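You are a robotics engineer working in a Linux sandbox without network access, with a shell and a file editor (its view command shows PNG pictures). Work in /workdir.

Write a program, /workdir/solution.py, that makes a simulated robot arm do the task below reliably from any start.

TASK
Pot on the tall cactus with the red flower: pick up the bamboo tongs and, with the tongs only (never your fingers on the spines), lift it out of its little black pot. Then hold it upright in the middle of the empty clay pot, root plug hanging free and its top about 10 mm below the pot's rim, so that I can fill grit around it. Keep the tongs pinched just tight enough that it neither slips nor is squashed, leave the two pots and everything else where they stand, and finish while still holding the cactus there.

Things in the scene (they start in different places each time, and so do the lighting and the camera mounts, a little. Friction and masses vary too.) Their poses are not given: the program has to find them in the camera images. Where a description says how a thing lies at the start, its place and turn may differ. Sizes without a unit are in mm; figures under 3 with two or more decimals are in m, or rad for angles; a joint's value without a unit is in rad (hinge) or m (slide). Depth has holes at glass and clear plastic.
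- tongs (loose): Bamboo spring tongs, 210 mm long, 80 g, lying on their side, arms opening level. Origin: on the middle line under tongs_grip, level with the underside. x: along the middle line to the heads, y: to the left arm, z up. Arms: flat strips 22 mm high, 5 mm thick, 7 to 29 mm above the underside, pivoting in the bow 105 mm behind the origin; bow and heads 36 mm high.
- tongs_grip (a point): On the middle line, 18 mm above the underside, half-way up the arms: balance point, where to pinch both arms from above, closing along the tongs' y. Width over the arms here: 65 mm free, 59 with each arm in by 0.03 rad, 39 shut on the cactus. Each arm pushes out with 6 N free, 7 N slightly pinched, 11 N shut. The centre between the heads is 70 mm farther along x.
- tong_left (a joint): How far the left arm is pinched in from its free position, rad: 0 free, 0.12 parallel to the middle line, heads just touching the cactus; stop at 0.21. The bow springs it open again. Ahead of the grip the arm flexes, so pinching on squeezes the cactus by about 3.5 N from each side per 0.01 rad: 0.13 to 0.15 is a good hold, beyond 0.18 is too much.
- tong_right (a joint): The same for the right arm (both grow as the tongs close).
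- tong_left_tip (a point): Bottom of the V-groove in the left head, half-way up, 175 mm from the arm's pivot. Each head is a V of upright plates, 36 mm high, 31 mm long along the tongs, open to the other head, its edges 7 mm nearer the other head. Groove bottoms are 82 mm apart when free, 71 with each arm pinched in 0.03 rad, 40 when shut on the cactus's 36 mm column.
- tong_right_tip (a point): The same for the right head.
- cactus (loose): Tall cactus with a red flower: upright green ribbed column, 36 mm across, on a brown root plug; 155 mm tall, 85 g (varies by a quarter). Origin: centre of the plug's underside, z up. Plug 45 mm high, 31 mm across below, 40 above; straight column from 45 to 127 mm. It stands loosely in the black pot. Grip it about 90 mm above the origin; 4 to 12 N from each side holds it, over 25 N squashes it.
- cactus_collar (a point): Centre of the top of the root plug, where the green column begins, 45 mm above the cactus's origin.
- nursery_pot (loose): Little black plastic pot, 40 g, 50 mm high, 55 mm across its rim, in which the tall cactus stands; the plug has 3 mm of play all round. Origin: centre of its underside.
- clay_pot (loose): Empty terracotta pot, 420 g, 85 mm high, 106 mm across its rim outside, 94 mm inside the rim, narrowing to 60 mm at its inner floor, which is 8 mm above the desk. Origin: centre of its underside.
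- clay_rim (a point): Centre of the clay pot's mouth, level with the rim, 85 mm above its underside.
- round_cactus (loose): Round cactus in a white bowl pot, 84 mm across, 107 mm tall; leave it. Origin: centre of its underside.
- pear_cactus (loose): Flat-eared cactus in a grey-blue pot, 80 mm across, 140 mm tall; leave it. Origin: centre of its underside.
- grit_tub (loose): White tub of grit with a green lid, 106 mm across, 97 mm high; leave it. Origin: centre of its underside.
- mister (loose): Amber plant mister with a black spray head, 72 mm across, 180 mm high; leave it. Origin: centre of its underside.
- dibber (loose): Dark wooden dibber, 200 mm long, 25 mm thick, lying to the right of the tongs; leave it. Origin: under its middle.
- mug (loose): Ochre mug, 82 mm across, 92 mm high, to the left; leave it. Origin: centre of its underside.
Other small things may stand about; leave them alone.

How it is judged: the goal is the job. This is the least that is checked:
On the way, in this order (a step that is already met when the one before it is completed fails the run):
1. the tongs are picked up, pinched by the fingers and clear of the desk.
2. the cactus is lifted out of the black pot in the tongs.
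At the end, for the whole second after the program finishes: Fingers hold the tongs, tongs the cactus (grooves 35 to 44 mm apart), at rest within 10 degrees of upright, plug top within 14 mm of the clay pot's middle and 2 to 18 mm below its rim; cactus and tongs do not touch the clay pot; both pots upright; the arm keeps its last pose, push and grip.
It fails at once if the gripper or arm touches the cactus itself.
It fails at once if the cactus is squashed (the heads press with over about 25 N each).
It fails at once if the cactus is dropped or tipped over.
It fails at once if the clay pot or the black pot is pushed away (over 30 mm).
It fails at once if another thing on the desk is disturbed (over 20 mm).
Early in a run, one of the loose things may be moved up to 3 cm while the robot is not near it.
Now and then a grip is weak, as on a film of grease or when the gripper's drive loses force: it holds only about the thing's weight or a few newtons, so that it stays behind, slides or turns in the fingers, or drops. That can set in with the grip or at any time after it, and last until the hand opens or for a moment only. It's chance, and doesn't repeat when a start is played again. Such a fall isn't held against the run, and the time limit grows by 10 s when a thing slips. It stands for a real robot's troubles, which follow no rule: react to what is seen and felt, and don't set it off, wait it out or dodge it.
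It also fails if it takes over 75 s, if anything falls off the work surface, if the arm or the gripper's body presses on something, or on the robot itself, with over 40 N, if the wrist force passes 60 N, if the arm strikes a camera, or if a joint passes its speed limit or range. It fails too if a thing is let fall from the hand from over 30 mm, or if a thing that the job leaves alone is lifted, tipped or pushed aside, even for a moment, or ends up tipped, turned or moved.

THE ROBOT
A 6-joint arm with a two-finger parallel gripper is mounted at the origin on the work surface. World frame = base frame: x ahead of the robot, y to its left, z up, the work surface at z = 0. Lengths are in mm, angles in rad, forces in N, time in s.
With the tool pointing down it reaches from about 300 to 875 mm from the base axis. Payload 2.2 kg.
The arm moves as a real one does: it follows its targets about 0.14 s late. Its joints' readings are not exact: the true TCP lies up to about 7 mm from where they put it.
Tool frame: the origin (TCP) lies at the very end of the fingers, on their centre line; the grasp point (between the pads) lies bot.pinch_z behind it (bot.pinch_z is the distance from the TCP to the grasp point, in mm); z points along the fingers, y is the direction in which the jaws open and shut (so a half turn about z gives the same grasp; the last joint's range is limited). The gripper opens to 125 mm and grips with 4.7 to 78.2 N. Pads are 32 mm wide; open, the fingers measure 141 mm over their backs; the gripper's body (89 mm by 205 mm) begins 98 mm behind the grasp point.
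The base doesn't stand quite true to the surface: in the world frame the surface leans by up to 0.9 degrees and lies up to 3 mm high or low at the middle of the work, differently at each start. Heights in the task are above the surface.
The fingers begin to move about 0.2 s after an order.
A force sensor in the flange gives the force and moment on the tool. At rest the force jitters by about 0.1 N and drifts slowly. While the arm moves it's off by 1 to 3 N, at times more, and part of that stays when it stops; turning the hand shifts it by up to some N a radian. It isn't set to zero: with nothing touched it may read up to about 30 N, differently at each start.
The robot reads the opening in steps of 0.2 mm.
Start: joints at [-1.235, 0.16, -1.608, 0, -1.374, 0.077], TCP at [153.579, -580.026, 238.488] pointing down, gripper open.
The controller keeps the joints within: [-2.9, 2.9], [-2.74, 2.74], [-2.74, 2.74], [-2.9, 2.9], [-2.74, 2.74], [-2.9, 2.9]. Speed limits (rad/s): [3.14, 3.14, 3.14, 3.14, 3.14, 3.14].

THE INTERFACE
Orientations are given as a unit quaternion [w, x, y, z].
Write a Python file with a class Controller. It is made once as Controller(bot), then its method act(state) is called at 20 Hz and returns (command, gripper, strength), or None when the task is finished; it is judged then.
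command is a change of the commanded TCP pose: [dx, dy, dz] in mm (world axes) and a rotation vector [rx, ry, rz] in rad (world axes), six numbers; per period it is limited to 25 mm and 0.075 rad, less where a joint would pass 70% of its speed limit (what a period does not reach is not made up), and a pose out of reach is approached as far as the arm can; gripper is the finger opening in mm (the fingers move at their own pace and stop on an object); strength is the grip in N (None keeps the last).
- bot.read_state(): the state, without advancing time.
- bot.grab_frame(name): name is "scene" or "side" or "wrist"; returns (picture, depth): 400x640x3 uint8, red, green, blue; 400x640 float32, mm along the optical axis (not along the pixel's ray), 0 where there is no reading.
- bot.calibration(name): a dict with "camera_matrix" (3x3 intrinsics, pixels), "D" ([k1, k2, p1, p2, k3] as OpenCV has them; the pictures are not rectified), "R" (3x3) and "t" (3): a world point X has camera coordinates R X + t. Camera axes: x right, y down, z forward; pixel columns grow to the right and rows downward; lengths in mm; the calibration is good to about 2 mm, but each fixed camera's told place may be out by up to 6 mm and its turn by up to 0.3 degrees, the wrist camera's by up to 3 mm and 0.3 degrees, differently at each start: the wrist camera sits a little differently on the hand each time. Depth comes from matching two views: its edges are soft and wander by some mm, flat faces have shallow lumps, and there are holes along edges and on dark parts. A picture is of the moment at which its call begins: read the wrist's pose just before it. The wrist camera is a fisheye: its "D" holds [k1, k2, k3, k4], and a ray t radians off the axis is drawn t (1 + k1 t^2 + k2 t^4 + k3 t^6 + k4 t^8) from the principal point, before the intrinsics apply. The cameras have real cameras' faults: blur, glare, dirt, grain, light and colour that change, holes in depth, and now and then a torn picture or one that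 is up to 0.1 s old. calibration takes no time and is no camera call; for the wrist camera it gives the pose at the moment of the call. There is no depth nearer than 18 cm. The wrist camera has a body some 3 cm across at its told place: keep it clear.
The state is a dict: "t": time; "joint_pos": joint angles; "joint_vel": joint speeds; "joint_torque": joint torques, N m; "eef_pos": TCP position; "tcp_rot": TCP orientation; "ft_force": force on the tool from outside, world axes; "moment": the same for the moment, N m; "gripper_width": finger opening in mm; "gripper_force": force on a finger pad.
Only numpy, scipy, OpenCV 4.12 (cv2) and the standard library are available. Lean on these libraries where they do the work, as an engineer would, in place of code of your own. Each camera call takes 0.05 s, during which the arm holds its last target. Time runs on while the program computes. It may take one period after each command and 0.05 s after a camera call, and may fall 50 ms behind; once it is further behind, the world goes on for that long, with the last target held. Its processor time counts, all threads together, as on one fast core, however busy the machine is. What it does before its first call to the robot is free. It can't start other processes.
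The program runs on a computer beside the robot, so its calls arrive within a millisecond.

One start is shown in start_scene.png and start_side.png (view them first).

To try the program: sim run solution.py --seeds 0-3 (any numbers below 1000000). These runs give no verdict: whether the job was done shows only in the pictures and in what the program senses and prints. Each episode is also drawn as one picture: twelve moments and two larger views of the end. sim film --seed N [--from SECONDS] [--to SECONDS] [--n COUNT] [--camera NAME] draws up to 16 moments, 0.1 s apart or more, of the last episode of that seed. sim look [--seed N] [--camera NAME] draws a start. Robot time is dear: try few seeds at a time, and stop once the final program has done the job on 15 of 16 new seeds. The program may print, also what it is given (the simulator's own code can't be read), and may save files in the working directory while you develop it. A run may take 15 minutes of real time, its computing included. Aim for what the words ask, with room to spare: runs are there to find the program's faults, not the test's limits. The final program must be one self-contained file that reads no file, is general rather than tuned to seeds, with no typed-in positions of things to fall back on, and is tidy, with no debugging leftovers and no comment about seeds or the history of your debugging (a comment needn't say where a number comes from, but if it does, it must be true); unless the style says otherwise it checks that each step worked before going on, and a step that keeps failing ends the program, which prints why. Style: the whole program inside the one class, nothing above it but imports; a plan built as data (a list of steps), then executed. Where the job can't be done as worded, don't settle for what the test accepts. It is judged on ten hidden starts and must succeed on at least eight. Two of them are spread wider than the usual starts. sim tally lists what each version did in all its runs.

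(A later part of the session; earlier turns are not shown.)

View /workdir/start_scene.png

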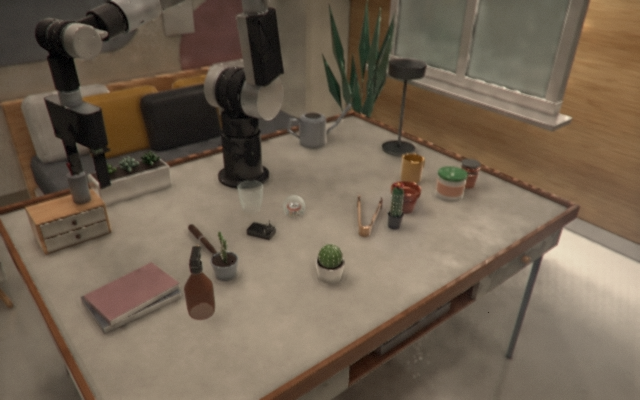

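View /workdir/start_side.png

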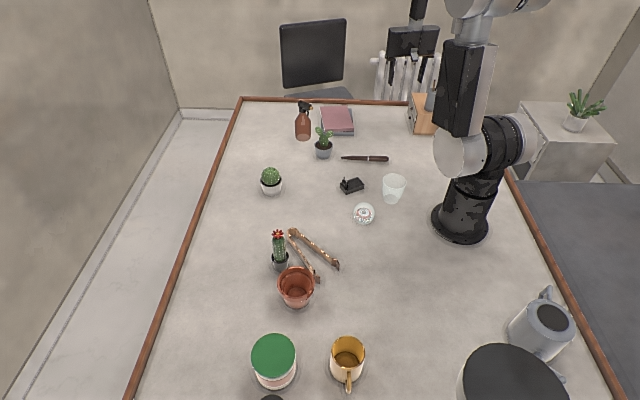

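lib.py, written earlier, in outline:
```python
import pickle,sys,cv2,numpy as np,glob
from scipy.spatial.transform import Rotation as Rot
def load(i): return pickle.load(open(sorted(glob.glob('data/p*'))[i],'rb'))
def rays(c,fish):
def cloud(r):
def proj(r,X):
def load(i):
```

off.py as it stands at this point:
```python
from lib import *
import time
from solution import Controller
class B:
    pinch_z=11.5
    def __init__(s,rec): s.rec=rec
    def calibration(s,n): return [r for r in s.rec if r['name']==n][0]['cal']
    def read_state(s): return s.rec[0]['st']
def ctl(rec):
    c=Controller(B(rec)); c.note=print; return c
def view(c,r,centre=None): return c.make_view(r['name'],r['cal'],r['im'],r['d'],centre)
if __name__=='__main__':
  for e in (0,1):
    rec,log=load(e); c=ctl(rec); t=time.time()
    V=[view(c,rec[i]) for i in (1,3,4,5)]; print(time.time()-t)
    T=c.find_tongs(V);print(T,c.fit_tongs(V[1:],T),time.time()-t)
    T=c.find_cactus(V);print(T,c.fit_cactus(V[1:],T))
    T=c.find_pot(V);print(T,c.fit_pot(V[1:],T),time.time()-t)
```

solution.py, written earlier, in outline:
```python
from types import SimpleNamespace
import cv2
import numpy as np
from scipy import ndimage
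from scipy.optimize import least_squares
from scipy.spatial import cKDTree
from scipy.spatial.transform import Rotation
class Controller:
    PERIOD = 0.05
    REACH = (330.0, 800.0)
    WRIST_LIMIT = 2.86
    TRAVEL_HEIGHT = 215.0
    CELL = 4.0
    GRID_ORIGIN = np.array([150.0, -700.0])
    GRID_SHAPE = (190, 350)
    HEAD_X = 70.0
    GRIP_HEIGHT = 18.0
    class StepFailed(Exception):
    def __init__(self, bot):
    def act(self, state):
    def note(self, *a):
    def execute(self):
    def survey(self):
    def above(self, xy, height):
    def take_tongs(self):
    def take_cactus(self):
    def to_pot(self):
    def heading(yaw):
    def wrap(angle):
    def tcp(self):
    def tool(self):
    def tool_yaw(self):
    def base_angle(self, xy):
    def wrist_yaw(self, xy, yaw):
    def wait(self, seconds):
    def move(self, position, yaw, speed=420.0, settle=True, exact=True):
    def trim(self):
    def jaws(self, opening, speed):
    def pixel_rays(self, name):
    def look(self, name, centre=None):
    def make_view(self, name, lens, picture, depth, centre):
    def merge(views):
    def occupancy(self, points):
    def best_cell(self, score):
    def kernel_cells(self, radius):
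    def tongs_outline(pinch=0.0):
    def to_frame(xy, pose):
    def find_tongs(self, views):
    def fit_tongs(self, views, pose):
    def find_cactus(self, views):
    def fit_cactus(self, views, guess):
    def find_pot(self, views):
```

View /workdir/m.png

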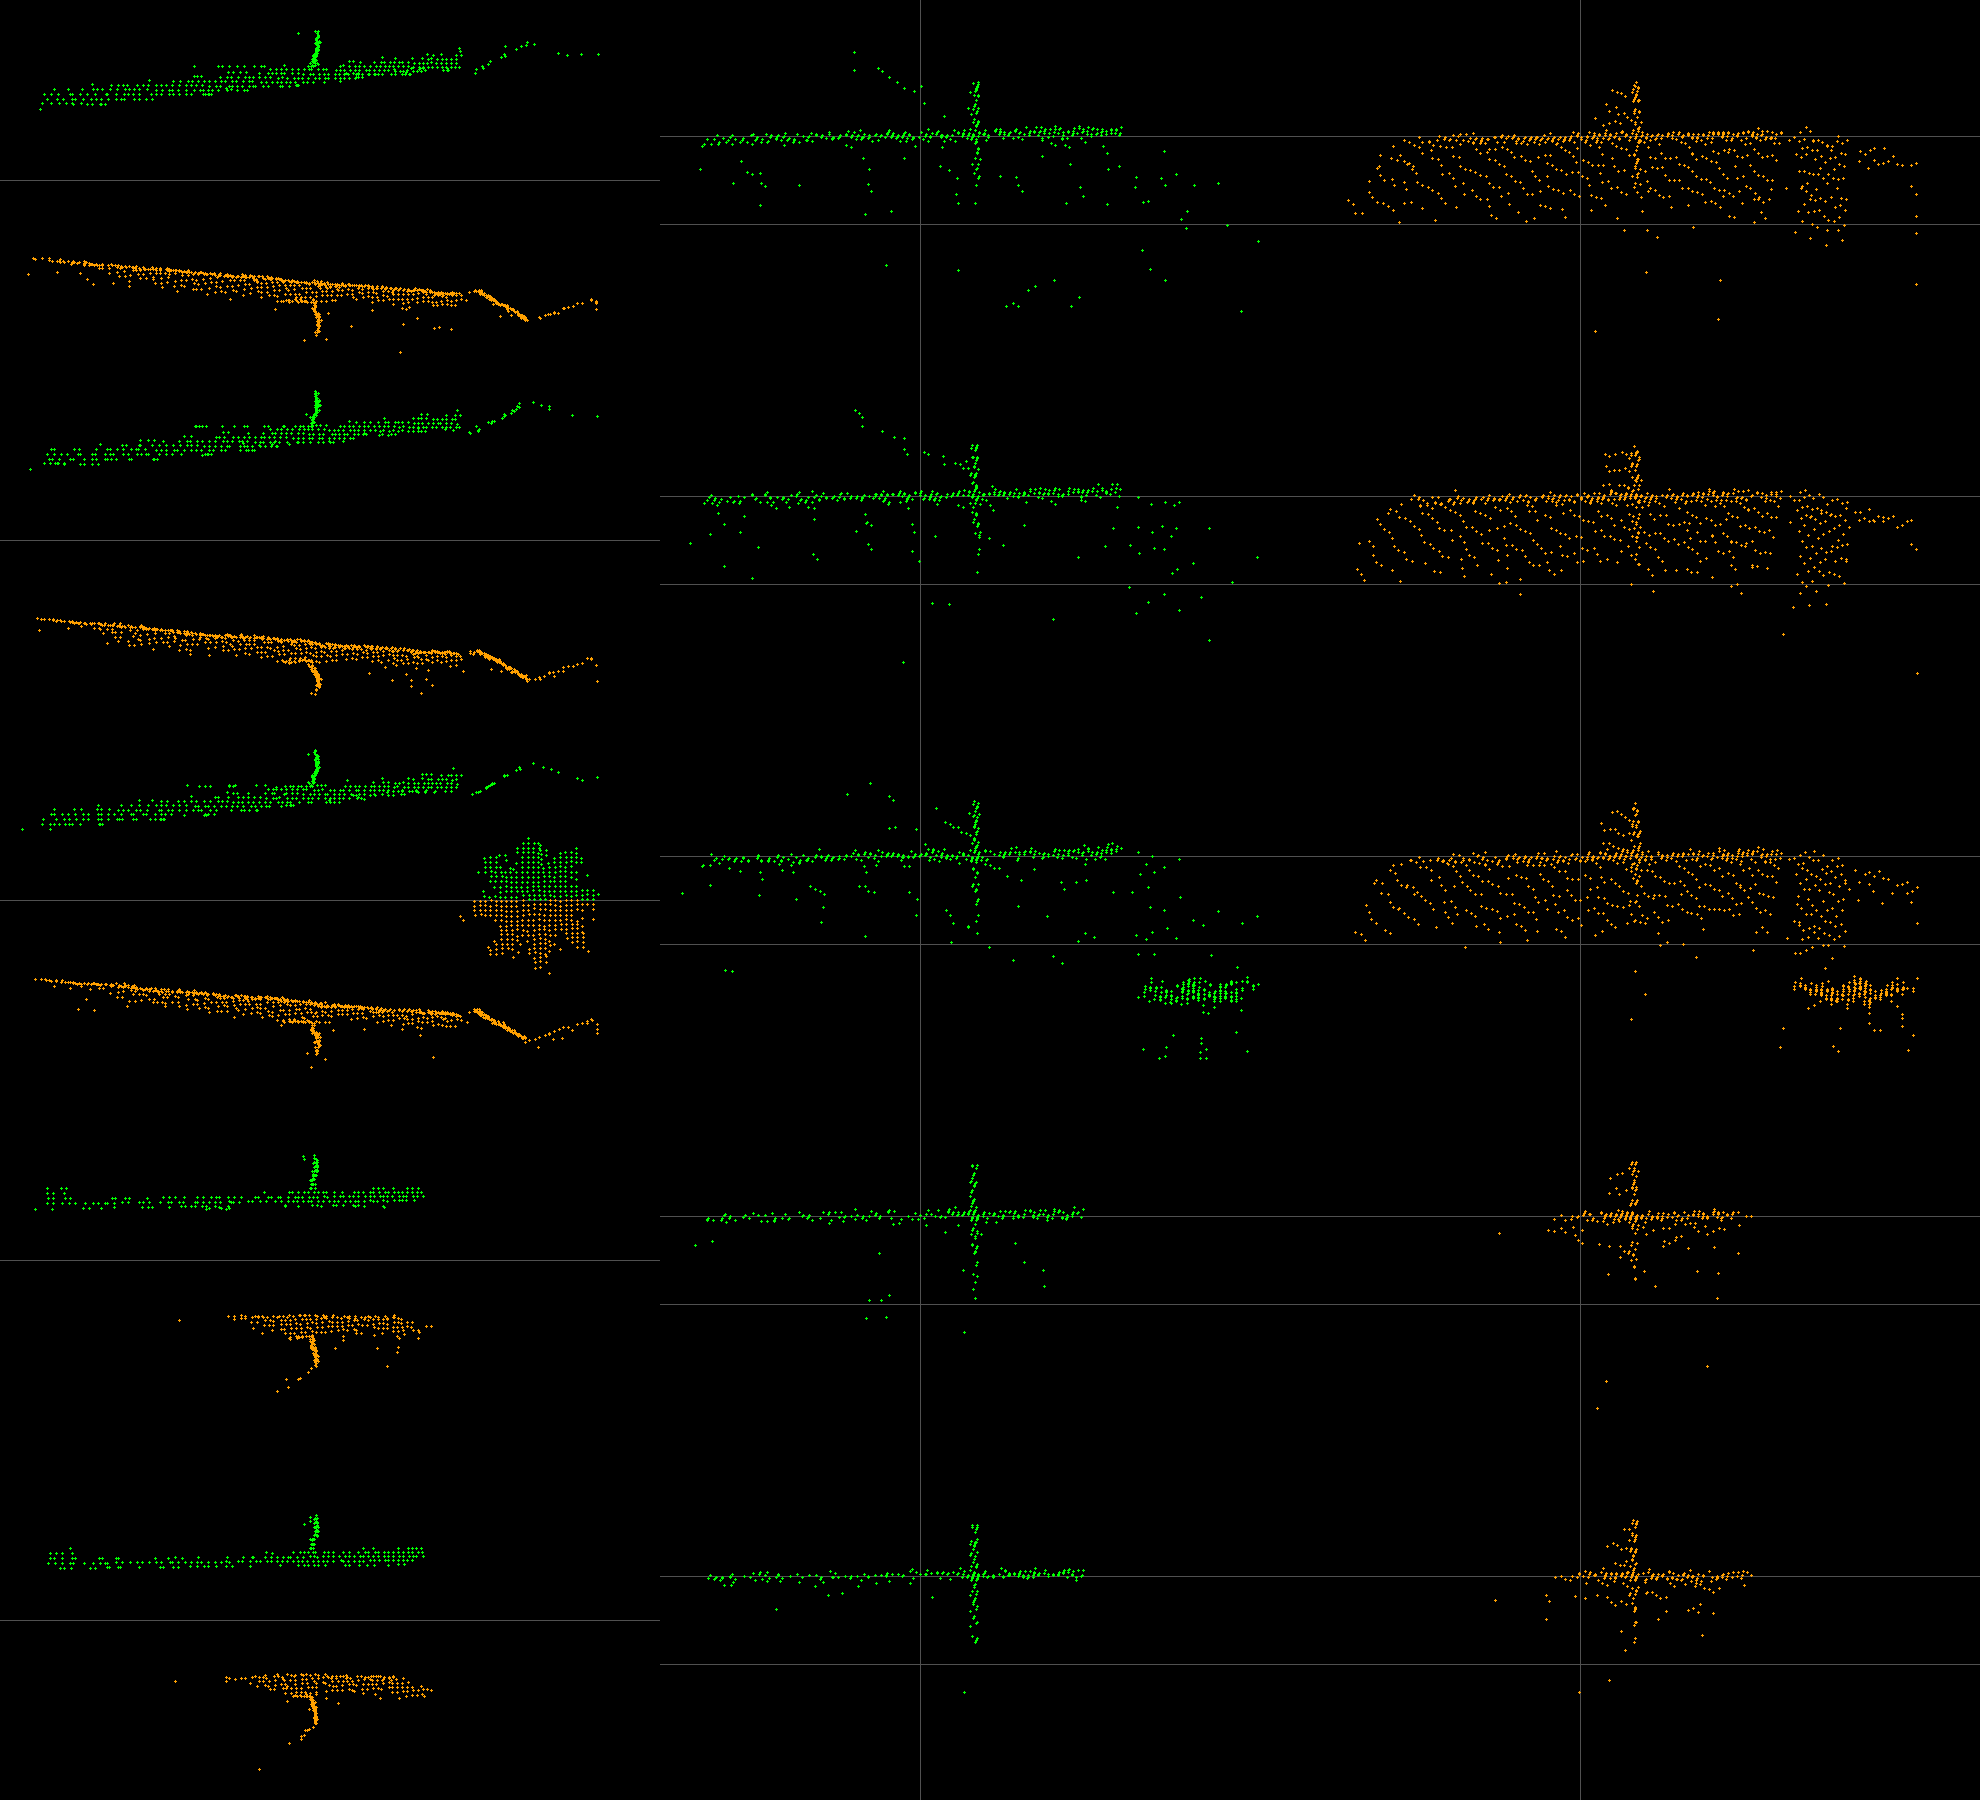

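```bash
cd /workdir; cat > solution.py <<'E'
from types import SimpleNamespace

import cv2
import numpy as np
from scipy.optimize import least_squares
from scipy.spatial import cKDTree
from scipy.spatial.transform import Rotation


class Controller:
    """Lifts the tall cactus with the tongs and holds it in the middle of the clay pot.

    Units are mm, rad, N and s. A hand pose is [x, y, z, yaw, pitch] of the grasp point. The hand's
    frame has x towards the wrist camera and z up the fingers. Heights are above the desk.
    All seeing is done with the wrist camera, so that its mounting error is common to the tongs,
    the cactus and the pot. Actions are generators that yield one arm command per period.
    """

    PERIOD = 0.05
    TRIES = 3
    REACH = (340.0, 810.0)
    WRIST_LIMIT = 2.85
    SURVEY_HEIGHT = 330.0
    TRAVEL_HEIGHT = 226.0
    BUMP_FORCE = 12.0
    STRENGTH = 33.0          # cap on the finger force: about 11 N from each head
    HOLD_FORCE = 24.0        # finger force for about 6.5 N from each head
    CARRY_PINCH = 0.035

    # Tongs, in their own frame with the origin at the grip point.
    PIVOT_X, HEAD_X, GRIP_HEIGHT, ARM_HALF_HEIGHT = -105.0, 70.0, 18.0, 11.0
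    PARALLEL_PINCH, PARALLEL_WIDTH = 0.12, 39.8
    PAD_HALF_WIDTH = 16.0

    # Cactus (heights above its origin) and clay pot.
    CACTUS_HEIGHT, COLLAR_HEIGHT, CACTUS_GRIP = 155.0, 45.0, 93.0
    RIM_HEIGHT, RIM_RADIUS, POT_FLOOR, COLLAR_DEPTH = 85.0, 50.0, 8.0, 10.0

    # Height map over the arm's reach.
    CELL = 4.0
    MAP_ORIGIN = np.array([150.0, -700.0])
    MAP_SHAPE = (190, 350)

    class Failure(Exception):
        """A step did not work."""

    class GripFailure(Failure):
        """Something slipped, was lost or was bumped: the tongs must be taken afresh."""

    def __init__(self, bot):
        self.bot = bot
        self.outline = cKDTree(self.tongs_outline())
        self.rays = self.pixel_rays(bot.calibration("wrist"))
        self.state = bot.read_state()
        origin, rotation = self.hand()
        forward = rotation.apply([1, 0, 0])
        self.goal = np.r_[origin, np.arctan2(forward[1], forward[0]), 0.0]
        self.shoulder_offset = np.hypot(*origin[:2]) * np.sin(
            self.state["joint_pos"][0] - np.arctan2(origin[1], origin[0]))
        self.opening = self.state["gripper_width"]

        self.desk = np.zeros(3)                  # z = desk @ [x, y, 1] near the hand
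        self.heights = np.zeros(self.MAP_SHAPE, np.float32)
        self.seen_desk = np.zeros(self.MAP_SHAPE, bool)
        self.tongs = None                        # [x, y, yaw] while they lie on the desk
        self.flower = None                       # [x, y, height] of the cactus's top while it stands
        self.pot = None                          # [x, y] of the clay rim
        self.grasp = None                        # the chosen way to take the tongs
        self.held = None                         # the tongs' place and pitch in the hand
        self.load = None                         # the cactus in the hand
        self.least_force = 0.0                   # finger force below which the hold is lost
        self.attempt = 0
        self.script = self.execute(self.build_plan())

    def act(self, state):
        self.state = state
        command = next(self.script, None)
        return None if command is None else (command, self.opening, self.STRENGTH)

    # ------------------------------------------------------------------ plan

    def build_plan(self):
        """Each step is an action, a check of its result, and the step to go back to if either fails."""
        steps = [
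            ("survey the desk", self.survey, self.locate_things, "survey the desk"),
            ("free the hand", self.free_hand, self.check_hand_empty, "free the hand"),
            ("sight the tongs", self.sight_tongs, self.choose_grasp, "survey the desk"),
            ("make room for the grasp", self.make_room, self.check_grasp_usable, "free the hand"),
            ("pick up the tongs", self.pick_up_tongs, self.check_tongs_steady, "free the hand"),
            ("sight the cactus", self.sight_cactus, self.check_tongs_steady, "sight the cactus"),
            ("reach round the cactus", self.reach_round_cactus, self.check_tongs_steady, "free the hand"),
            ("pinch the cactus", self.pinch_cactus, self.check_cactus_pinched, "free the hand"),
            ("ease the cactus up", self.ease_cactus_up, self.check_cactus_came_along, "free the hand"),
            ("carry it to the clay pot", self.carry_to_pot, self.track_cactus, "carry it to the clay pot"),
            ("lower it into the clay pot", self.lower_into_pot, self.track_cactus, "free the hand"),
            ("hold it there", self.hold_in_pot, self.check_finished, "hold it there"),
        ]
        return [SimpleNamespace(name=name, action=action, check=check, back_to=back_to, failures=0)
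                for name, action, check, back_to in steps]

    def execute(self, plan):
        names = [step.name for step in plan]
        index = 0
        while index < len(plan):
            step = plan[index]
            self.attempt = step.failures
            try:
                yield from step.action()
                step.check()
                index += 1
            except self.Failure as failure:
                step.failures += 1
                print(f"{self.state['t']:.1f} s, {step.name}: {failure}")
                if step.failures >= self.TRIES:
                    print(f"Giving up: '{step.name}' failed {step.failures} times.")
                    return
                regrasp = isinstance(failure, self.GripFailure)
                index = names.index("free the hand" if regrasp else step.back_to)
        print(f"{self.state['t']:.1f} s: holding the cactus in the clay pot.")

    # ------------------------------------------------------------------ steps: the tongs

    def survey(self):
        """Looks at the desk from four places on an arc round the base."""
        self.opening = 125.0
        yield from self.rise(self.SURVEY_HEIGHT - 30)
        azimuths = np.linspace(-0.85, 0.45, 4) + 0.08 * self.attempt
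        self.views = []
        for azimuth in azimuths if self.goal[1] < 0 else azimuths[::-1]:
            xy = (520 - 35 * self.attempt) * self.heading(azimuth)
            yield from self.move([*xy, self.SURVEY_HEIGHT, azimuth / 2, 0])
            self.views.append(self.look())
        yield from self.trim(2.0)

    def locate_things(self):
        self.tongs = self.find_tongs(self.views)
        self.flower = self.find_flower(self.views)
        self.pot = self.find_pot(self.views)
        self.update_map(self.views)

    def free_hand(self):
        """Stands the cactus in a pot and lays the tongs on the desk, as far as they are still held."""
        if self.held is None:
            if self.goal[2] < self.above(self.goal, self.TRAVEL_HEIGHT - 40)[2]:
                yield from self.rise(self.TRAVEL_HEIGHT)
            return
        self.least_force = 0.0
        yield from self.wait(0.3)
        if self.load is not None:
            yield from self.set_cactus_down()
        if self.state["gripper_force"] > 1.0:
            yield from self.rise(self.TRAVEL_HEIGHT, speed=200)
        if self.state["gripper_force"] > 1.0:
            yield from self.lay_tongs_down()
        else:
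            self.tongs = np.r_[self.goal[:2], self.goal[3]]
            yield from self.let_go()

    def check_hand_empty(self):
        if self.state["gripper_force"] > 1.0:
            raise self.Failure("something is still between the fingers")

    def sight_tongs(self):
        """Looks from beside the tongs, which shows their neighbours too, and then from above them."""
        self.opening = 125.0
        yield from self.rise(self.TRAVEL_HEIGHT)
        for offset in ([-25, -70], [0, 0]):
            xy = self.within_reach(self.tongs[:2] + self.turned(offset, self.tongs[2]))
            yield from self.move([*self.above(xy, self.TRAVEL_HEIGHT), self.wrist_yaw(xy, self.tongs[2]), 0])
            views = [self.look(), self.look()]
            self.tongs = self.find_tongs(views)
            self.update_map(views)

    def choose_grasp(self):
        """Takes the plainest grasp that leaves room round the hand.

        A grasp far from the grip point, or the wrong way round, only serves to move the tongs.
        """
        obstacles = self.obstacles(self.tongs[:2])
        options = []
        for flip in (0.0, np.pi):
            for shift in (0, -10, 10, -30, -55, -80):
                for lean in (0.0, -0.26, 0.26, -0.55, 0.55):
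                    xy = self.tongs[:2] + shift * self.heading(self.tongs[2])
                    yaw = self.wrist_yaw(xy, self.tongs[2] + flip)
                    skew = abs(self.wrap(yaw - self.tongs[2] - flip))
                    if skew > 0.05:
                        continue
                    pose = np.r_[xy, self.GRIP_HEIGHT + 13 * abs(np.sin(lean)), yaw, lean]
                    opening = self.tongs_width(shift, 0.0) + 17
                    room = self.clearance(obstacles, pose, self.hand_boxes(opening))
                    usable = not flip and shift in (0, -10) and lean in (0.0, -0.26)
                    merit = min(room, 16) - 5 * (not usable) - abs(shift) / 20 - 4 * abs(lean)
                    options.append(SimpleNamespace(pose=pose, shift=shift, flip=flip, opening=opening,
                                                   room=room, usable=usable, merit=merit))
        self.grasp = max(options, key=lambda option: option.merit)
        if self.grasp.room < 3:
            raise self.Failure("there is no room for the hand round the tongs")

    def make_room(self):
        """Moves hemmed-in or awkwardly turned tongs to a clear part of the desk."""
        if not self.grasp.usable:
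            yield from self.pick_up_tongs()
            yield from self.rise(self.TRAVEL_HEIGHT)
            yield from self.lay_tongs_down()
            yield from self.sight_tongs()
            self.choose_grasp()

    def check_grasp_usable(self):
        if not self.grasp.usable:
            raise self.Failure("the tongs still cannot be taken at their grip point")

    def pick_up_tongs(self):
        grasp = self.grasp
        low = np.r_[self.above(grasp.pose, grasp.pose[2]), grasp.pose[3:]]
        self.opening = grasp.opening
        yield from self.move([*low[:2], self.goal[2], *low[3:]], settle=False)
        yield from self.move(low + [0, 0, 45, 0, 0], speed=300, guarded=True, settle=False)
        yield from self.move(low, speed=110, guarded=True)
        grip = np.r_[-grasp.shift * np.cos(grasp.flip), 0, self.GRIP_HEIGHT - grasp.pose[2]]
        self.held = SimpleNamespace(grip=self.pitched(grip, -low[4]), pitch=-low[4])
        yield from self.jaws(self.tongs_width(grasp.shift, self.CARRY_PINCH), speed=60)
        self.least_force = 1.0
        yield from self.move(low + [0, 0, 15, 0, 0], speed=80)

    def check_tongs_steady(self):
        before, self.held = self.held, self.find_tongs_in_hand(self.look(), heads_visible=True)
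        slid, turned = np.linalg.norm(self.held.grip - before.grip), abs(self.held.pitch - before.pitch)
        if slid > 9 or turned > 0.1 or self.held.grip[2] < -12:
            raise self.GripFailure(f"the tongs slid {slid:.0f} mm and turned {turned:.2f} rad in the fingers")

    def lay_tongs_down(self):
        xy = self.clear_place()
        side = np.sign(self.wrap(self.goal[3] + self.grasp.flip - self.base_angle(self.goal)))
        tongs = np.r_[xy, self.base_angle(xy) + side * np.pi / 2]
        yaw = self.wrist_yaw(xy, tongs[2] + self.grasp.flip)
        high = self.pose_for(self.held.grip, self.above(xy, self.TRAVEL_HEIGHT), yaw)
        yield from self.move(high, speed=350)
        view = self.look()
        if self.grasp.usable:
            try:
                self.held = self.find_tongs_in_hand(view, heads_visible=False)
            except self.GripFailure as failure:
                print(f"Laying the tongs down as they were last seen: {failure}")
        low = self.pose_for(self.held.grip, self.above(xy, self.GRIP_HEIGHT + 1.5), yaw)
        low[2] = max(low[2], self.above(xy, self.GRIP_HEIGHT + 13 * abs(np.sin(low[4])))[2])
        yield from self.move(low + [0, 0, 45, 0, 0], speed=300, guarded=True, settle=False)
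        yield from self.move(low, speed=90, guarded=True)
        self.tongs = tongs
        yield from self.let_go()

    def let_go(self):
        self.held, self.least_force = None, 0.0
        yield from self.jaws(self.grasp.opening, speed=80)
        yield from self.rise(self.TRAVEL_HEIGHT)

    # ------------------------------------------------------------------ steps: the cactus

    def sight_cactus(self):
        """Looks at the flower from just behind the heads, then moves the heads over it."""
        yield from self.rise(self.TRAVEL_HEIGHT)
        yaw = self.choose_yaw(self.flower[:2], self.cactus_grip_height())
        offset = self.turned([-50, [-10, -45, 15][self.attempt]], yaw)
        yield from self.move(self.pose_for(self.groove(), self.above(self.flower[:2] + offset, self.TRAVEL_HEIGHT), yaw))
        views = [self.look(), self.look()]
        self.flower = self.find_flower(views)
        self.update_map(views)
        yaw = self.choose_yaw(self.flower[:2], self.cactus_grip_height())
        yield from self.move(self.pose_for(self.groove(), self.above(self.flower[:2] - 12 * self.heading(yaw), self.TRAVEL_HEIGHT - 10), yaw))
        self.flower = self.fit_flower(views + [self.look(), self.look()], self.flower)
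        if self.flower[2] < self.CACTUS_HEIGHT - 6:
            raise self.Failure("the cactus is not standing upright")

    def cactus_grip_height(self):
        height = self.flower[2] - self.CACTUS_HEIGHT + self.CACTUS_GRIP
        in_clay_pot = np.linalg.norm(self.flower[:2] - self.pot) < self.RIM_RADIUS
        return max(height, self.RIM_HEIGHT + 22) if in_clay_pot else height

    def reach_round_cactus(self):
        low = self.pose_for(self.groove(), self.above(self.flower, self.cactus_grip_height()), self.goal[3])
        yield from self.move(low + [0, 0, 100, 0, 0], speed=150, settle=False)
        yield from self.move(low, speed=130, guarded=True)

    def pinch_cactus(self):
        """Closes the tongs until the finger force shows the wanted squeeze."""
        self.load = SimpleNamespace(stand=self.goal.copy(), clear_of_stand=False, top=None)
        yield from self.jaws(self.PARALLEL_WIDTH + 5, speed=45, settle=False)
        yield from self.jaws(self.PARALLEL_WIDTH - 3.5, speed=18)
        for _ in range(3):
            shortfall = self.HOLD_FORCE - self.state["gripper_force"]
            if abs(shortfall) < 2.0:
                break
            yield from self.jaws(max(self.opening - shortfall / 4, self.PARALLEL_WIDTH - 6), speed=18)

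    def check_cactus_pinched(self):
        force, width = self.state["gripper_force"], self.state["gripper_width"]
        if abs(force - self.HOLD_FORCE) > 5 or abs(width - self.PARALLEL_WIDTH + 3.5) > 3:
            raise self.GripFailure(f"the fingers press {force:.0f} N at {width:.1f} mm, which is no hold on the cactus")
        view = self.look()
        self.held = self.find_tongs_in_hand(view, heads_visible=False)
        self.load.rise = self.flower[2] - self.cactus_grip_height()
        self.load.top = self.load.first_top = self.expected_top()
        self.load.portrait = self.redness_patch(view, self.load.top, 20)
        self.load.offset = np.zeros(3)
        self.least_force = 15.0

    def ease_cactus_up(self):
        yield from self.move(self.goal + [0, 0, 12, 0, 0], speed=50)

    def check_cactus_came_along(self):
        self.track_cactus()
        lag = np.linalg.norm(self.load.top - self.load.first_top)
        if lag > 5:
            raise self.GripFailure(f"the cactus stayed {lag:.0f} mm behind the hand")

    def carry_to_pot(self):
        """Lifts the cactus clear of all on its way and stops where the pot's rim is in full view."""
        final_height = self.RIM_HEIGHT - self.COLLAR_DEPTH + self.CACTUS_GRIP - self.COLLAR_HEIGHT
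        yaw = self.choose_yaw(self.pot, final_height)
        offset = self.turned([[-75, -10], [-100, -40], [-110, 15]][self.attempt], yaw)
        yield from self.carry(self.pot + offset, yaw)
        views = [self.look(), self.look()]
        self.pot = self.find_pot(views)
        self.update_map(views)

    def carry(self, xy, yaw, settle=True):
        end = self.pose_for(self.cactus_point(0), self.above(xy, self.RIM_HEIGHT + 22), yaw)
        start = np.r_[self.goal[:2], end[2], self.goal[3:]]
        boxes = self.hand_boxes(self.opening) + self.tongs_boxes() + [self.cactus_box()]
        lift = 0.0
        for pose in np.linspace(start, end, 14):
            obstacles = self.obstacles(pose[:2], without=self.flower[:2])
            pose[2] -= self.above(pose, 0)[2]
            while lift < 110 and self.clearance(obstacles, pose + [0, 0, lift, 0, 0], boxes) < 18:
                lift += 10
        start[2] = end[2] = end[2] + lift
        if start[2] > self.goal[2]:
            yield from self.move(start, speed=200, settle=False)
        self.load.clear_of_stand = True
        yield from self.move(end, speed=330, settle=settle)

    def pose_in_pot(self, collar_height):
        collar = self.cactus_point(self.COLLAR_HEIGHT)
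        return self.pose_for(collar, self.above(self.pot, collar_height), self.goal[3])

    def lower_into_pot(self):
        low = self.pose_in_pot(self.RIM_HEIGHT - self.COLLAR_DEPTH)
        yield from self.move([*low[:2], self.goal[2], *low[3:]], speed=250, settle=False)
        yield from self.move(low, speed=130, guarded=True)

    def hold_in_pot(self):
        wanted = self.pose_in_pot(self.RIM_HEIGHT - self.COLLAR_DEPTH)
        if np.linalg.norm(wanted[:3] - self.goal[:3]) > 2:
            yield from self.move(wanted, speed=60, guarded=True)
        yield from self.trim(1.2)
        yield from self.wait(0.3)

    def check_finished(self):
        before = self.load.top
        self.track_cactus()
        creep = np.linalg.norm(self.load.top - before)
        if creep > 3 and self.attempt:
            raise self.GripFailure("the cactus keeps slipping")
        origin, rotation = self.hand()
        error = origin + rotation.apply(self.cactus_point(self.COLLAR_HEIGHT)) - self.above(
            self.pot, self.RIM_HEIGHT - self.COLLAR_DEPTH)
        tilt = abs(self.goal[4] + self.held.pitch)
        if creep > 3 or np.linalg.norm(error) > 4 or tilt > 0.05:
            raise self.Failure(f"the plug is {np.linalg.norm(error):.0f} mm off its place and leans {tilt:.2f} rad")

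    def set_cactus_down(self):
        """Puts the cactus back where it stood or, once clear of that, on the clay pot's floor."""
        if self.state["gripper_force"] < 15:
            if self.load.clear_of_stand:
                self.flower[:2] = self.goal[:2] + self.HEAD_X * self.heading(self.goal[3])
        elif self.load.clear_of_stand:
            low = self.pose_in_pot(self.POT_FLOOR + self.COLLAR_HEIGHT + 1)
            if np.linalg.norm(low[:2] - self.goal[:2]) > 15:
                yield from self.carry(self.pot, self.wrist_yaw(self.pot, self.goal[3]), settle=False)
                low = self.pose_in_pot(self.POT_FLOOR + self.COLLAR_HEIGHT + 1)
            low[2] = max(low[2], self.above(self.pot, self.RIM_HEIGHT + self.bot.pinch_z + 3)[2])
            yield from self.move(low, speed=100, guarded=True)
            self.flower = np.r_[self.pot, self.POT_FLOOR + self.CACTUS_HEIGHT]
        else:
            yield from self.move(self.load.stand, speed=60, guarded=True)
        self.load = None
        yield from self.jaws(self.tongs_width(self.grasp.shift, self.CARRY_PINCH), speed=30)

    # ------------------------------------------------------------------ what the hand holds

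    def tongs_width(self, shift, pinch):
        """Finger opening that pinches the arms in by this much with the pads `shift` ahead of the grip point."""
        lever = shift + self.PAD_HALF_WIDTH - self.PIVOT_X
        return self.PARALLEL_WIDTH + 2 * lever * (self.PARALLEL_PINCH - pinch)

    def groove(self):
        return self.held.grip + self.pitched([self.HEAD_X, 0, 0], self.held.pitch)

    def expected_top(self):
        return self.groove() + self.pitched([0, 0, self.load.rise], self.held.pitch)

    def cactus_point(self, height):
        """The point of the cactus's axis at this height above its origin, in the hand's frame."""
        return self.load.top + self.pitched([0, 0, height - self.CACTUS_HEIGHT], self.held.pitch)

    def pose_for(self, point, target, yaw):
        """The hand pose that levels the tongs and brings a point of the hand's frame to the target."""
        pitch = -self.held.pitch
        return np.r_[target - self.orientation(yaw, pitch).apply(point), yaw, pitch]

    def find_tongs_in_hand(self, view, heads_visible):
        """The arms' top edges give pitch and height; the heads, when not hidden, give the rest."""
        x, y, z = view.in_hand.T
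        spread = max(self.state["gripper_width"] - self.PARALLEL_WIDTH, 0) / 2
        middle = self.PARALLEL_WIDTH / 2 - 2.5 + spread * (x - self.PIVOT_X) / (self.PAD_HALF_WIDTH - self.PIVOT_X)
        on_arm = (x > -60) & (x < 45) & (np.abs(np.abs(y - self.held.grip[1]) - middle) < 6)
        x, z = x[on_arm], z[on_arm]
        pitches = np.radians(np.arange(-40, 50, 0.5))
        levels = np.outer(np.sin(pitches), x) + np.outer(np.cos(pitches), z)
        counts = np.array([np.histogram(level, bins=120, range=(-30, 30))[0] for level in levels], np.float32)
        counts = cv2.blur(counts, (3, 1))
        row, column = np.unravel_index(np.argmax(counts), counts.shape)
        edge = np.abs(levels[row] - (column * 0.5 - 29.75)) < 1.5
        if edge.sum() < 40 or x[edge].std() < 9:
            raise self.GripFailure("the tongs are not to be seen between the fingers")
        slope, intercept = np.polyfit(x[edge], z[edge], 1)
        pitch = -np.arctan(slope)
        grip = self.pitched(self.held.grip, -self.held.pitch)
        grip[2] = intercept * np.cos(pitch) - self.ARM_HALF_HEIGHT
        if heads_visible:
            level = self.pitched(view.in_hand, -pitch) - [0, 0, grip[2]]
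            grip[:2] = self.fit_open_tongs(level[np.abs(level[:, 2]) < 19, :2], grip[:2])
        return SimpleNamespace(grip=self.pitched(grip, pitch), pitch=pitch)

    def fit_open_tongs(self, xy, guess):
        """Where the grip point is, by fitting the outline with its spread left free."""
        def gaps(points, p):
            along, across = self.to_frame(points, p).T
            return self.outline.query(np.c_[along, np.abs(across) + p[3] + p[4] * (along - self.PIVOT_X)])[0]

        start = np.r_[guess, 0, 0, self.CARRY_PINCH]
        xy = xy[(gaps(xy, start) < 10) & (np.abs(xy[:, 0]) > 22)]
        if np.sum(xy[:, 0] > guess[0] + 56) < 12:
            return guess
        fits = [least_squares(lambda p: gaps(xy, p), start + [shift, 0, 0, 0, 0], loss="soft_l1",
                              x_scale=[1, 1, 0.01, 1, 0.01], max_nfev=15) for shift in (0, 12)]
        return min(fits, key=lambda fit: fit.cost).x[:2]

    def track_cactus(self):
        """Follows the flower in the wrist picture: its size tells its distance from the camera."""
        view = self.look()
        self.held = self.find_tongs_in_hand(view, heads_visible=False)
        expected = self.expected_top()
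        radius = len(self.load.portrait) // 2
        mask = cv2.circle(np.zeros(self.load.portrait.shape, np.uint8), (radius, radius), radius, 1, -1)
        camera = view.camera_in_hand
        matches = []
        for drop in np.arange(-6, 31, 2.0):
            centre = expected + (expected - camera) * drop / (camera[2] - expected[2])
            scores = cv2.matchTemplate(self.redness_patch(view, centre, 34), self.load.portrait,
                                       cv2.TM_CCOEFF_NORMED, mask=mask)
            _, score, _, (column, row) = cv2.minMaxLoc(np.nan_to_num(scores, posinf=0, neginf=0))
            matches.append((score, drop, *(centre[:2] + (np.array([row, column]) - len(scores) // 2) * 0.5)))
        score, drop, x, y = max(matches)
        if score > 0.6:
            offset = np.r_[[x, y] - expected[:2], -drop]
            self.load.offset = offset if np.linalg.norm(offset) > 4.5 else np.zeros(3)
        elif self.state["gripper_force"] < self.least_force:
            raise self.GripFailure("the cactus is no longer in the tongs")
        self.load.top = expected + self.load.offset
        self.load.match = score, drop, np.array([x, y]) - expected[:2]
        if abs(self.held.pitch) > 0.6:
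            raise self.GripFailure(f"the tongs have turned {self.held.pitch:.2f} rad in the fingers")

    def redness_patch(self, view, centre, radius):
        """The picture's redness on a plane across the hand, at 0.5 mm to the pixel."""
        span = np.arange(-radius, radius + 0.25, 0.5)
        plane = np.dstack(np.meshgrid(span, span, [0.0], indexing="ij")).reshape(-1, 3) + centre
        seen = (view.rotation.apply(plane) + view.origin) @ view.lens["R"].T + view.lens["t"]
        pixels = cv2.fisheye.distortPoints((seen[:, :2] / seen[:, 2:])[None], view.lens["camera_matrix"], view.lens["D"])
        pixels = pixels.reshape(len(span), len(span), 2).astype(np.float32)
        return cv2.GaussianBlur(cv2.remap(view.redness_picture, pixels, None, cv2.INTER_LINEAR), (0, 0), 1.2)

    # ------------------------------------------------------------------ room to move

    def update_map(self, views):
        """Adds what the views show, other than the tongs, and forgets things where bare desk shows."""
        points, _ = self.merge(views)
        if self.held is None:
            points = points[(points[:, 2] > 45) | (self.outline_gap(points[:, :2], self.tongs) > 12)]
        points = points[cKDTree(points).query(points, k=4, distance_upper_bound=8)[0][:, -1] < 8]
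        heights = np.zeros(self.MAP_SHAPE, np.float32)
        np.maximum.at(heights, self.cells(points), points[:, 2])
        bare = self.occupancy(np.vstack([view.bare for view in views])) > 0
        self.heights = np.maximum(np.where(bare, 0, self.heights), heights)
        self.seen_desk |= bare

    def obstacles(self, xy, without=None):
        """Points that fill the mapped things near xy, leaving out the small thing standing at `without`."""
        cells = np.argwhere(self.heights > 0)
        tops = np.c_[self.MAP_ORIGIN + (cells + 0.5) * self.CELL, self.heights[tuple(cells.T)]]
        tops = tops[np.hypot(*(tops[:, :2] - xy).T) < 260]
        if without is not None:
            tops = tops[(np.hypot(*(tops[:, :2] - without).T) > 42)]
        return np.vstack([tops[tops[:, 2] > depth] - [0, 0, depth] for depth in range(0, 200, 20)])

    def clearance(self, obstacles, pose, boxes):
        """Least distance from the obstacles to boxes of the hand's frame; the pose's z is a height."""
        local = self.orientation(*pose[3:]).inv().apply(obstacles - pose[:3])
        return min(np.linalg.norm(local - np.clip(local, low, high), axis=1).min(initial=100) for low, high in boxes)

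    def hand_boxes(self, opening):
        back = opening / 2 + 8
        return [([-16, -back, -self.bot.pinch_z], [16, back, 98]),      # fingers
                ([-20, -back - 18, 50], [20, back + 18, 98]),           # their roots
                ([-44.5, -102.5, 98], [44.5, 102.5, 300]),              # gripper body
                ([44.5, -40, 170], [103, 40, 300])]                     # camera

    def tongs_boxes(self):
        centres = [self.held.grip + self.pitched([x, 0, 0], self.held.pitch) for x in range(-100, 61, 40)]
        return [(centre - [26, 36, 18], centre + [26, 36, 18]) for centre in centres]

    def cactus_box(self):
        return self.cactus_point(0) - [22, 22, 0], self.cactus_point(0) + [22, 22, self.CACTUS_HEIGHT]

    def choose_yaw(self, xy, height):
        """The direction for the tongs, with their heads at xy and this height, that has room and needs least turning."""
        obstacles = self.obstacles(xy, without=self.flower[:2])
        obstacles = obstacles[np.hypot(*(obstacles[:, :2] - xy).T) > (68 if np.linalg.norm(xy - self.pot) < 50 else 0)]
        boxes = self.hand_boxes(self.opening) + self.tongs_boxes()
        options = []
        for yaw in self.goal[3] + np.arange(-30, 31) * 0.15:
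            pose = self.pose_for(self.groove(), np.r_[xy, height], yaw)
            places = [pose[:2], pose[:2] - 110 * self.heading(yaw)]
            if all(self.REACH[0] < np.hypot(*p) < self.REACH[1] and abs(yaw - self.base_angle(p)) < 2.7 for p in places):
                room = self.clearance(obstacles, pose, boxes)
                options.append((min(room, 40) - 6 * abs(yaw - self.goal[3]), room, yaw))
        if not options or max(options)[1] < 5:
            raise self.Failure("there is no way in for the tongs")
        return max(options)[2]

    def clear_place(self):
        """The nearest place where the desk is seen to be bare all round the tongs."""
        bare = cv2.morphologyEx(self.seen_desk.astype(np.uint8), cv2.MORPH_CLOSE, np.ones((3, 3)))
        bare = np.pad(bare & (self.heights == 0), 1).astype(np.uint8)
        room = cv2.distanceTransform(bare, cv2.DIST_L2, 5)[1:-1, 1:-1] * self.CELL
        xy = self.MAP_ORIGIN + (np.dstack(np.indices(self.MAP_SHAPE)) + 0.5) * self.CELL
        radius = np.linalg.norm(xy, axis=2)
        merit = np.minimum(room, 150) - 0.03 * np.linalg.norm(xy - self.goal[:2], axis=2)
        return self.best_cell(np.where((radius > self.REACH[0] + 50) & (radius < self.REACH[1] - 90), merit, -np.inf))[1]

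    # ------------------------------------------------------------------ seeing

    @staticmethod
    def pixel_rays(lens):
        pixels = np.dstack(np.meshgrid(np.arange(640.0), np.arange(400.0))).reshape(-1, 1, 2)
        flat = cv2.fisheye.undistortPoints(pixels, lens["camera_matrix"], lens["D"]).reshape(400, 640, 2)
        return np.dstack([flat, np.ones((400, 640))])

    def look(self):
        """One wrist picture, sorted into bare desk, things standing on it and things in the hand."""
        self.state = self.bot.read_state()
        lens = self.bot.calibration("wrist")
        picture, depth = self.bot.grab_frame("wrist")
        origin, rotation = self.hand()
        valid = (depth > 0) & (np.abs(self.rays[..., :2]).max(axis=2) < 1.6)
        points = (self.rays[valid] * depth[valid, None] - lens["t"]) @ lens["R"]
        camera = -lens["t"] @ lens["R"]
        distance = np.hypot(*(points[:, :2] - camera[:2]).T)

        flat = np.flatnonzero((distance < 260) & (np.abs(points[:, 2]) < 30))[::3]
        if len(flat) < 300:
            raise self.Failure("the wrist camera does not see the desk")
        basis = np.c_[points[:, :2], np.ones(len(points))]
        self.desk = np.array([0, 0, np.median(points[flat, 2])])
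        for tolerance in (15, 8, 5, 4):
            close = flat[np.abs(points[flat, 2] - basis[flat] @ self.desk) < tolerance]
            self.desk = np.linalg.lstsq(basis[close], points[close, 2], rcond=None)[0]

        red, green = (picture[..., k].astype(np.float32) / max(np.median(picture[..., k][valid][close]), 1) for k in (0, 1))
        redness = (red - green) / (red + green + 0.1)

        local = rotation.inv().apply(points - origin)
        own = (np.abs(local[:, 0]) < 30) & (np.abs(local[:, 1]) < 105) & (local[:, 2] > -30)
        if self.held is not None:
            level = self.pitched(local - self.held.grip, -self.held.pitch)
            own |= (np.abs(level[:, 0]) < 130) & (np.abs(level[:, 1]) < 55) & (level[:, 2] > -34)
        points[:, 2] -= basis @ self.desk
        cells = (points[:, :2] - self.MAP_ORIGIN) / self.CELL
        mapped = ~own & (distance < 460) & (cells >= 0).all(1) & (cells < self.MAP_SHAPE).all(1)
        raised = mapped & (points[:, 2] > 11) & (points[:, 2] < 260)
        near_hand = (np.abs(local) < [130, 55, 70]).all(1) & (points[:, 2] > 11)
        return SimpleNamespace(
            points=points[raised], redness=redness[valid][raised], bare=points[mapped & (np.abs(points[:, 2]) < 7)],
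            in_hand=local[near_hand], redness_picture=redness, lens=lens, origin=origin, rotation=rotation,
            camera_in_hand=rotation.inv().apply(camera - origin))

    @staticmethod
    def merge(views):
        return np.vstack([view.points for view in views]), np.concatenate([view.redness for view in views])

    def cells(self, points):
        return tuple(((points[:, :2] - self.MAP_ORIGIN) / self.CELL).astype(int).T)

    def occupancy(self, points):
        grid = np.zeros(self.MAP_SHAPE, np.float32)
        grid[self.cells(points)] = 1
        return grid

    def best_cell(self, score):
        cell = np.unravel_index(np.argmax(score), score.shape)
        return score[cell], self.MAP_ORIGIN + (np.array(cell) + 0.5) * self.CELL

    def kernel_cells(self, radius):
        span = np.arange(-round(radius / self.CELL), round(radius / self.CELL) + 1) * self.CELL
        return np.dstack(np.meshgrid(span, span, indexing="ij"))

    @staticmethod
    def share(grid, shape):
        """For every cell, the share of the shape, centred there, that the grid fills."""
        return cv2.filter2D(grid, -1, (shape / shape.sum()).astype(np.float32), borderType=cv2.BORDER_CONSTANT)

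    def tongs_outline(self):
        """Points on the middle of the left half of the free tongs, seen from above."""
        corners = np.array([[0, 0], [158, 0], [161, -3], [175, 4], [190, -3]], float)
        arm = np.vstack([np.linspace(a, b, int(4 * np.hypot(*(b - a)))) for a, b in zip(corners, corners[1:])])
        radius = self.PARALLEL_WIDTH / 2 - 2.5
        bow = radius * self.heading(np.linspace(np.pi / 2, np.pi, 110)).T
        return np.vstack([self.turned(arm, self.PARALLEL_PINCH) + [0, radius], bow]) + [self.PIVOT_X, 0]

    def outline_gap(self, xy, pose):
        along, across = self.to_frame(xy, pose).T
        return np.minimum(self.outline.query(np.c_[along, np.abs(across)], distance_upper_bound=30)[0], 30)

    def find_tongs(self, views):
        """Matches the tongs' outline, at every turn, to what stands as high as they do."""
        points, _ = self.merge(views)
        tall = cv2.dilate(self.occupancy(points[points[:, 2] > 50]), np.ones((3, 3)))
        points = points[(points[:, 2] > 17) & (points[:, 2] < 44)]
        points = points[tall[self.cells(points)] == 0]
        low = self.occupancy(points)
        cells = self.kernel_cells(140)
        gap = self.outline_gap(cells.reshape(-1, 2), np.zeros(3)).reshape(cells.shape[:2])
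        line, beside = gap < 4, (gap > 9) & (gap < 18)
        kernel = (line / line.sum() - beside / beside.sum()).astype(np.float32)
        middle = (len(kernel) - 1) / 2
        matches = []
        for degrees in range(0, 360, 4):
            turned = cv2.warpAffine(kernel, cv2.getRotationMatrix2D((middle, middle), degrees, 1), kernel.shape)
            score, xy = self.best_cell(cv2.filter2D(low, -1, turned, borderType=cv2.BORDER_CONSTANT))
            matches.append((score, *xy, np.radians(degrees)))
        score, *pose = max(matches)
        self.score = score
        if score < 0.33:
            raise self.Failure("the tongs are not to be seen lying on the desk")
        for gate in (14, 7):
            near = points[self.outline_gap(points[:, :2], pose) < gate, :2]
            pose = least_squares(lambda p: self.outline_gap(near, p), pose, loss="soft_l1", f_scale=2,
                                 x_scale=[1, 1, 0.01], max_nfev=15).x
        return pose

    def find_flower(self, views):
        """The flower is the one red thing at the tall cactus's height."""
        points, redness = self.merge(views)
        petals = points[(np.abs(points[:, 2] - self.CACTUS_HEIGHT) < 18) & (redness > 0.12)]
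        score, xy = self.best_cell(self.share(self.occupancy(petals), np.linalg.norm(self.kernel_cells(20), axis=2) <= 20))
        self.score = score
        if score < 0.2:
            raise self.Failure("no upright cactus with a red flower is to be seen")
        return self.fit_flower(views, xy)

    def fit_flower(self, views, guess):
        points, _ = self.merge(views)
        crown = points[(np.hypot(*(points[:, :2] - guess[:2]).T) < 30) & (np.abs(points[:, 2] - self.CACTUS_HEIGHT) < 20)]
        if len(crown) < 25:
            raise self.Failure("too little of the flower is seen")
        top = np.percentile(crown[:, 2], 90)
        hull = cv2.moments(cv2.convexHull(crown[crown[:, 2] > top - 10, :2].astype(np.float32)))
        self.area = hull["m00"]
        if hull["m00"] < 350:
            raise self.Failure("too little of the flower is seen")
        return np.array([hull["m10"] / hull["m00"], hull["m01"] / hull["m00"], top])

    def find_pot(self, views):
        """The clay pot is a reddish ring of the rim's size and height with an open mouth."""
        points, redness = self.merge(views)
        level = np.abs(points[:, 2] - self.RIM_HEIGHT + 1) < 8
        radius = np.linalg.norm(self.kernel_cells(56), axis=2)
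        ring = self.share(self.occupancy(points[level & (redness > 0.06)]), np.abs(radius - self.RIM_RADIUS) < 4)
        mouth = self.share(self.occupancy(points[points[:, 2] > self.RIM_HEIGHT - 12]), (radius > 25) & (radius < 40))
        score, xy = self.best_cell(ring - mouth)
        self.score = score
        if score < 0.35:
            raise self.Failure("the clay pot is not to be seen")
        for gate in (12, 7):
            rim = points[level & (np.abs(np.hypot(*(points[:, :2] - xy).T) - self.RIM_RADIUS) < gate), :2]
            xy = least_squares(lambda c: np.hypot(*(rim - c).T) - self.RIM_RADIUS, xy, loss="soft_l1", f_scale=2).x
        return xy

    # ------------------------------------------------------------------ moving

    def wait(self, seconds):
        for _ in range(round(seconds / self.PERIOD)):
            yield from self.send(np.zeros(6))

    def send(self, command):
        """One period's command, watching that the fingers still press on what they hold."""
        before = self.state["gripper_force"]
        yield command
        if max(before, self.state["gripper_force"]) < self.least_force:
            raise self.GripFailure(f"the finger force fell to {self.state['gripper_force']:.1f} N")

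    def move(self, pose, speed=430.0, settle=True, guarded=False):
        """A smooth straight move of the grasp point; a guarded one stops when the hand bumps."""
        start, change = self.goal, np.asarray(pose, float) - self.goal
        distance, turn = np.linalg.norm(change[:3]), np.linalg.norm(change[3:])
        seconds = max(1.5 * distance / speed, 1.5 * turn / 1.35, np.sqrt(distance / 280), np.sqrt(turn), 0.1)
        rest_force = np.array(self.state["ft_force"])
        for u in np.linspace(0, 1, int(np.ceil(seconds / self.PERIOD)) + 1)[1:]:
            tip, rotation = self.tip_pose(self.goal)
            self.goal = start + change * u * u * (3 - 2 * u)
            next_tip, next_rotation = self.tip_pose(self.goal)
            yield from self.send(np.r_[next_tip - tip, (next_rotation * rotation.inv()).as_rotvec()])
            if guarded and np.linalg.norm(self.state["ft_force"] - rest_force) > self.BUMP_FORCE:
                yield from self.move(np.r_[self.hand()[0] + [0, 0, 8], self.goal[3:]])
                raise self.GripFailure("the hand bumped into something")
        if settle:
            yield from self.wait(0.3)

    def rise(self, height, speed=350.0):
        z = self.above(self.goal, height)[2]
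        if z > self.goal[2] + 5:
            yield from self.move([*self.goal[:2], z, *self.goal[3:]], speed, settle=False)

    def trim(self, tolerance):
        """Takes out a standing difference between the goal and the pose the arm reports."""
        tip, wanted = self.tip_pose(self.goal)
        error = np.r_[tip - self.state["eef_pos"], (wanted * self.hand()[1].inv()).as_rotvec()]
        if np.linalg.norm(error[:3]) > tolerance:
            for _ in range(3):
                yield from self.send(error / 3)

    def jaws(self, opening, speed, settle=True):
        periods = 1 + int(abs(opening - self.opening) / speed / self.PERIOD)
        for self.opening in np.linspace(self.opening, opening, periods + 1)[1:]:
            yield from self.send(np.zeros(6))
        if settle:
            yield from self.wait(0.4)

    # ------------------------------------------------------------------ geometry

    def hand(self):
        """The grasp point and the hand's frame, as the arm reports them."""
        rotation = Rotation.from_quat(self.state["tcp_rot"], scalar_first=True) * Rotation.from_euler("x", np.pi)
        return self.state["eef_pos"] + rotation.apply([0, 0, self.bot.pinch_z]), rotation

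    def tip_pose(self, pose):
        rotation = self.orientation(*pose[3:])
        return pose[:3] - rotation.apply([0, 0, self.bot.pinch_z]), rotation

    def above(self, xy, height):
        return np.array([xy[0], xy[1], self.desk @ [xy[0], xy[1], 1] + height])

    def within_reach(self, xy):
        return xy * np.clip(np.hypot(*xy), *self.REACH) / np.hypot(*xy)

    def base_angle(self, xy):
        return np.arctan2(xy[1], xy[0]) + np.arcsin(self.shoulder_offset / np.hypot(xy[0], xy[1]))

    def wrist_yaw(self, xy, yaw):
        """The yaw nearest to the given one that the last joint allows at xy."""
        base = self.base_angle(xy)
        return base + np.clip(self.wrap(yaw - base), -self.WRIST_LIMIT, self.WRIST_LIMIT)

    def to_frame(self, xy, pose):
        return self.turned(xy - pose[:2], -pose[2])

    @staticmethod
    def orientation(yaw, pitch):
        return Rotation.from_euler("ZY", [yaw, pitch])

    @staticmethod
    def pitched(points, pitch):
        return Rotation.from_euler("y", pitch).apply(points)

    @staticmethod
    def turned(xy, yaw):
        return np.asarray(xy) @ np.array([[np.cos(yaw), np.sin(yaw)], [-np.sin(yaw), np.cos(yaw)]])

    @staticmethod
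    def heading(yaw):
        return np.array([np.cos(yaw), np.sin(yaw)])

    @staticmethod
    def wrap(angle):
        return (angle + np.pi) % (2 * np.pi) - np.pi
E
cat > off.py <<'E'
from lib import *
import time
from types import SimpleNamespace as NS
from solution import Controller
class B:
    pinch_z=11.5
    def __init__(s,rec): s.r=[r for r in rec if r['name']=='wrist'][0]
    def calibration(s,n): return s.r['cal']
    def read_state(s): return s.r['st']
    def grab_frame(s,n): return s.r['im'],s.r['d']
def ctl(rec):
    c=Controller(B(rec)); c.shoulder_offset=45; return c
def view(c,r): c.bot.r=r; return c.look()
if __name__=='__main__':
  for e,I in ((0,(3,4,5)),(1,(3,4,5)),(2,(1,2,3))):
    rec,log=load(e); c=ctl(rec); t=time.time()
    c.views=[view(c,rec[i]) for i in I]; c.locate_things(); print(c.tongs,c.flower,c.pot,c.area,time.time()-t)
    c.choose_grasp(); print(c.grasp,c.clear_place(),time.time()-t)
  for i in (4,6): print(c.find_tongs([view(c,rec[i]),view(c,rec[i+1])]),c.score)
  c.held=NS(grip=np.zeros(3),pitch=0)
  for i in (14,16,18,20,21,22,24,26):
    t=time.time();v=view(c,rec[i]); print(i,c.find_tongs_in_hand(v,True),time.time()-t)
    if 20<=i<=22: c.flower=c.find_flower([v]); print(c.flower,c.area,c.score)
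  c.held=c.find_tongs_in_hand(view(c,rec[26]),True)
  c.bot.r=rec[28]; c.state=rec[28]['st']; c.load=NS(); c.check_cactus_pinched()
  for i in (28,30,32,34,35,36):
    c.bot.r=rec[i];t=time.time(); c.track_cactus(); print(i,c.held,c.load.match,time.time()-t)
  print(c.find_pot([view(c,rec[32])]),c.score)
  cv2.imwrite('m.png',cv2.resize((c.load.portrait*300+60).clip(0,255),None,fx=4,fy=4))
E
python3 off.py
```

```text
[511.765 -72.713   2.359] [ 664.767 -121.65   159.943] [624.772  22.583] 708.135200810153 0.47233104705810547
namespace(pose=array([511.765, -72.713,  18.   ,   2.359,   0.   ]), shift=0, flip=0.0, opening=85.84, room=np.float64(26.11827850341797), usable=True, merit=16.0) [392.  26.] 0.48567748069763184
[576.425  72.101   2.179] [637.837 187.366 160.207] [361.282 360.487] 901.6894457992166 0.4494974613189697
namespace(pose=array([576.425,  72.101,  21.342,   2.179,  -0.26 ]), shift=0, flip=0.0, opening=85.84, room=np.float64(24.320489416145318), usable=True, merit=14.96) [508. -26.] 0.4619784355163574
[513.258 -72.284   2.354] [ 664.88  -121.553  159.758] [624.358  23.498] 880.3349622045644 0.4481351375579834
Traceback (most recent call last):
  File "/workdir/off.py", line 18, in <module>
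    c.choose_grasp(); print(c.grasp,c.clear_place(),time.time()-t)
    ~~~~~~~~~~~~~~^^
  File "/workdir/solution.py", line 198, in choose_grasp
    raise self.Failure("there is no room for the hand round the tongs")
solution.Controller.Failure: there is no room for the hand round the tongs
```

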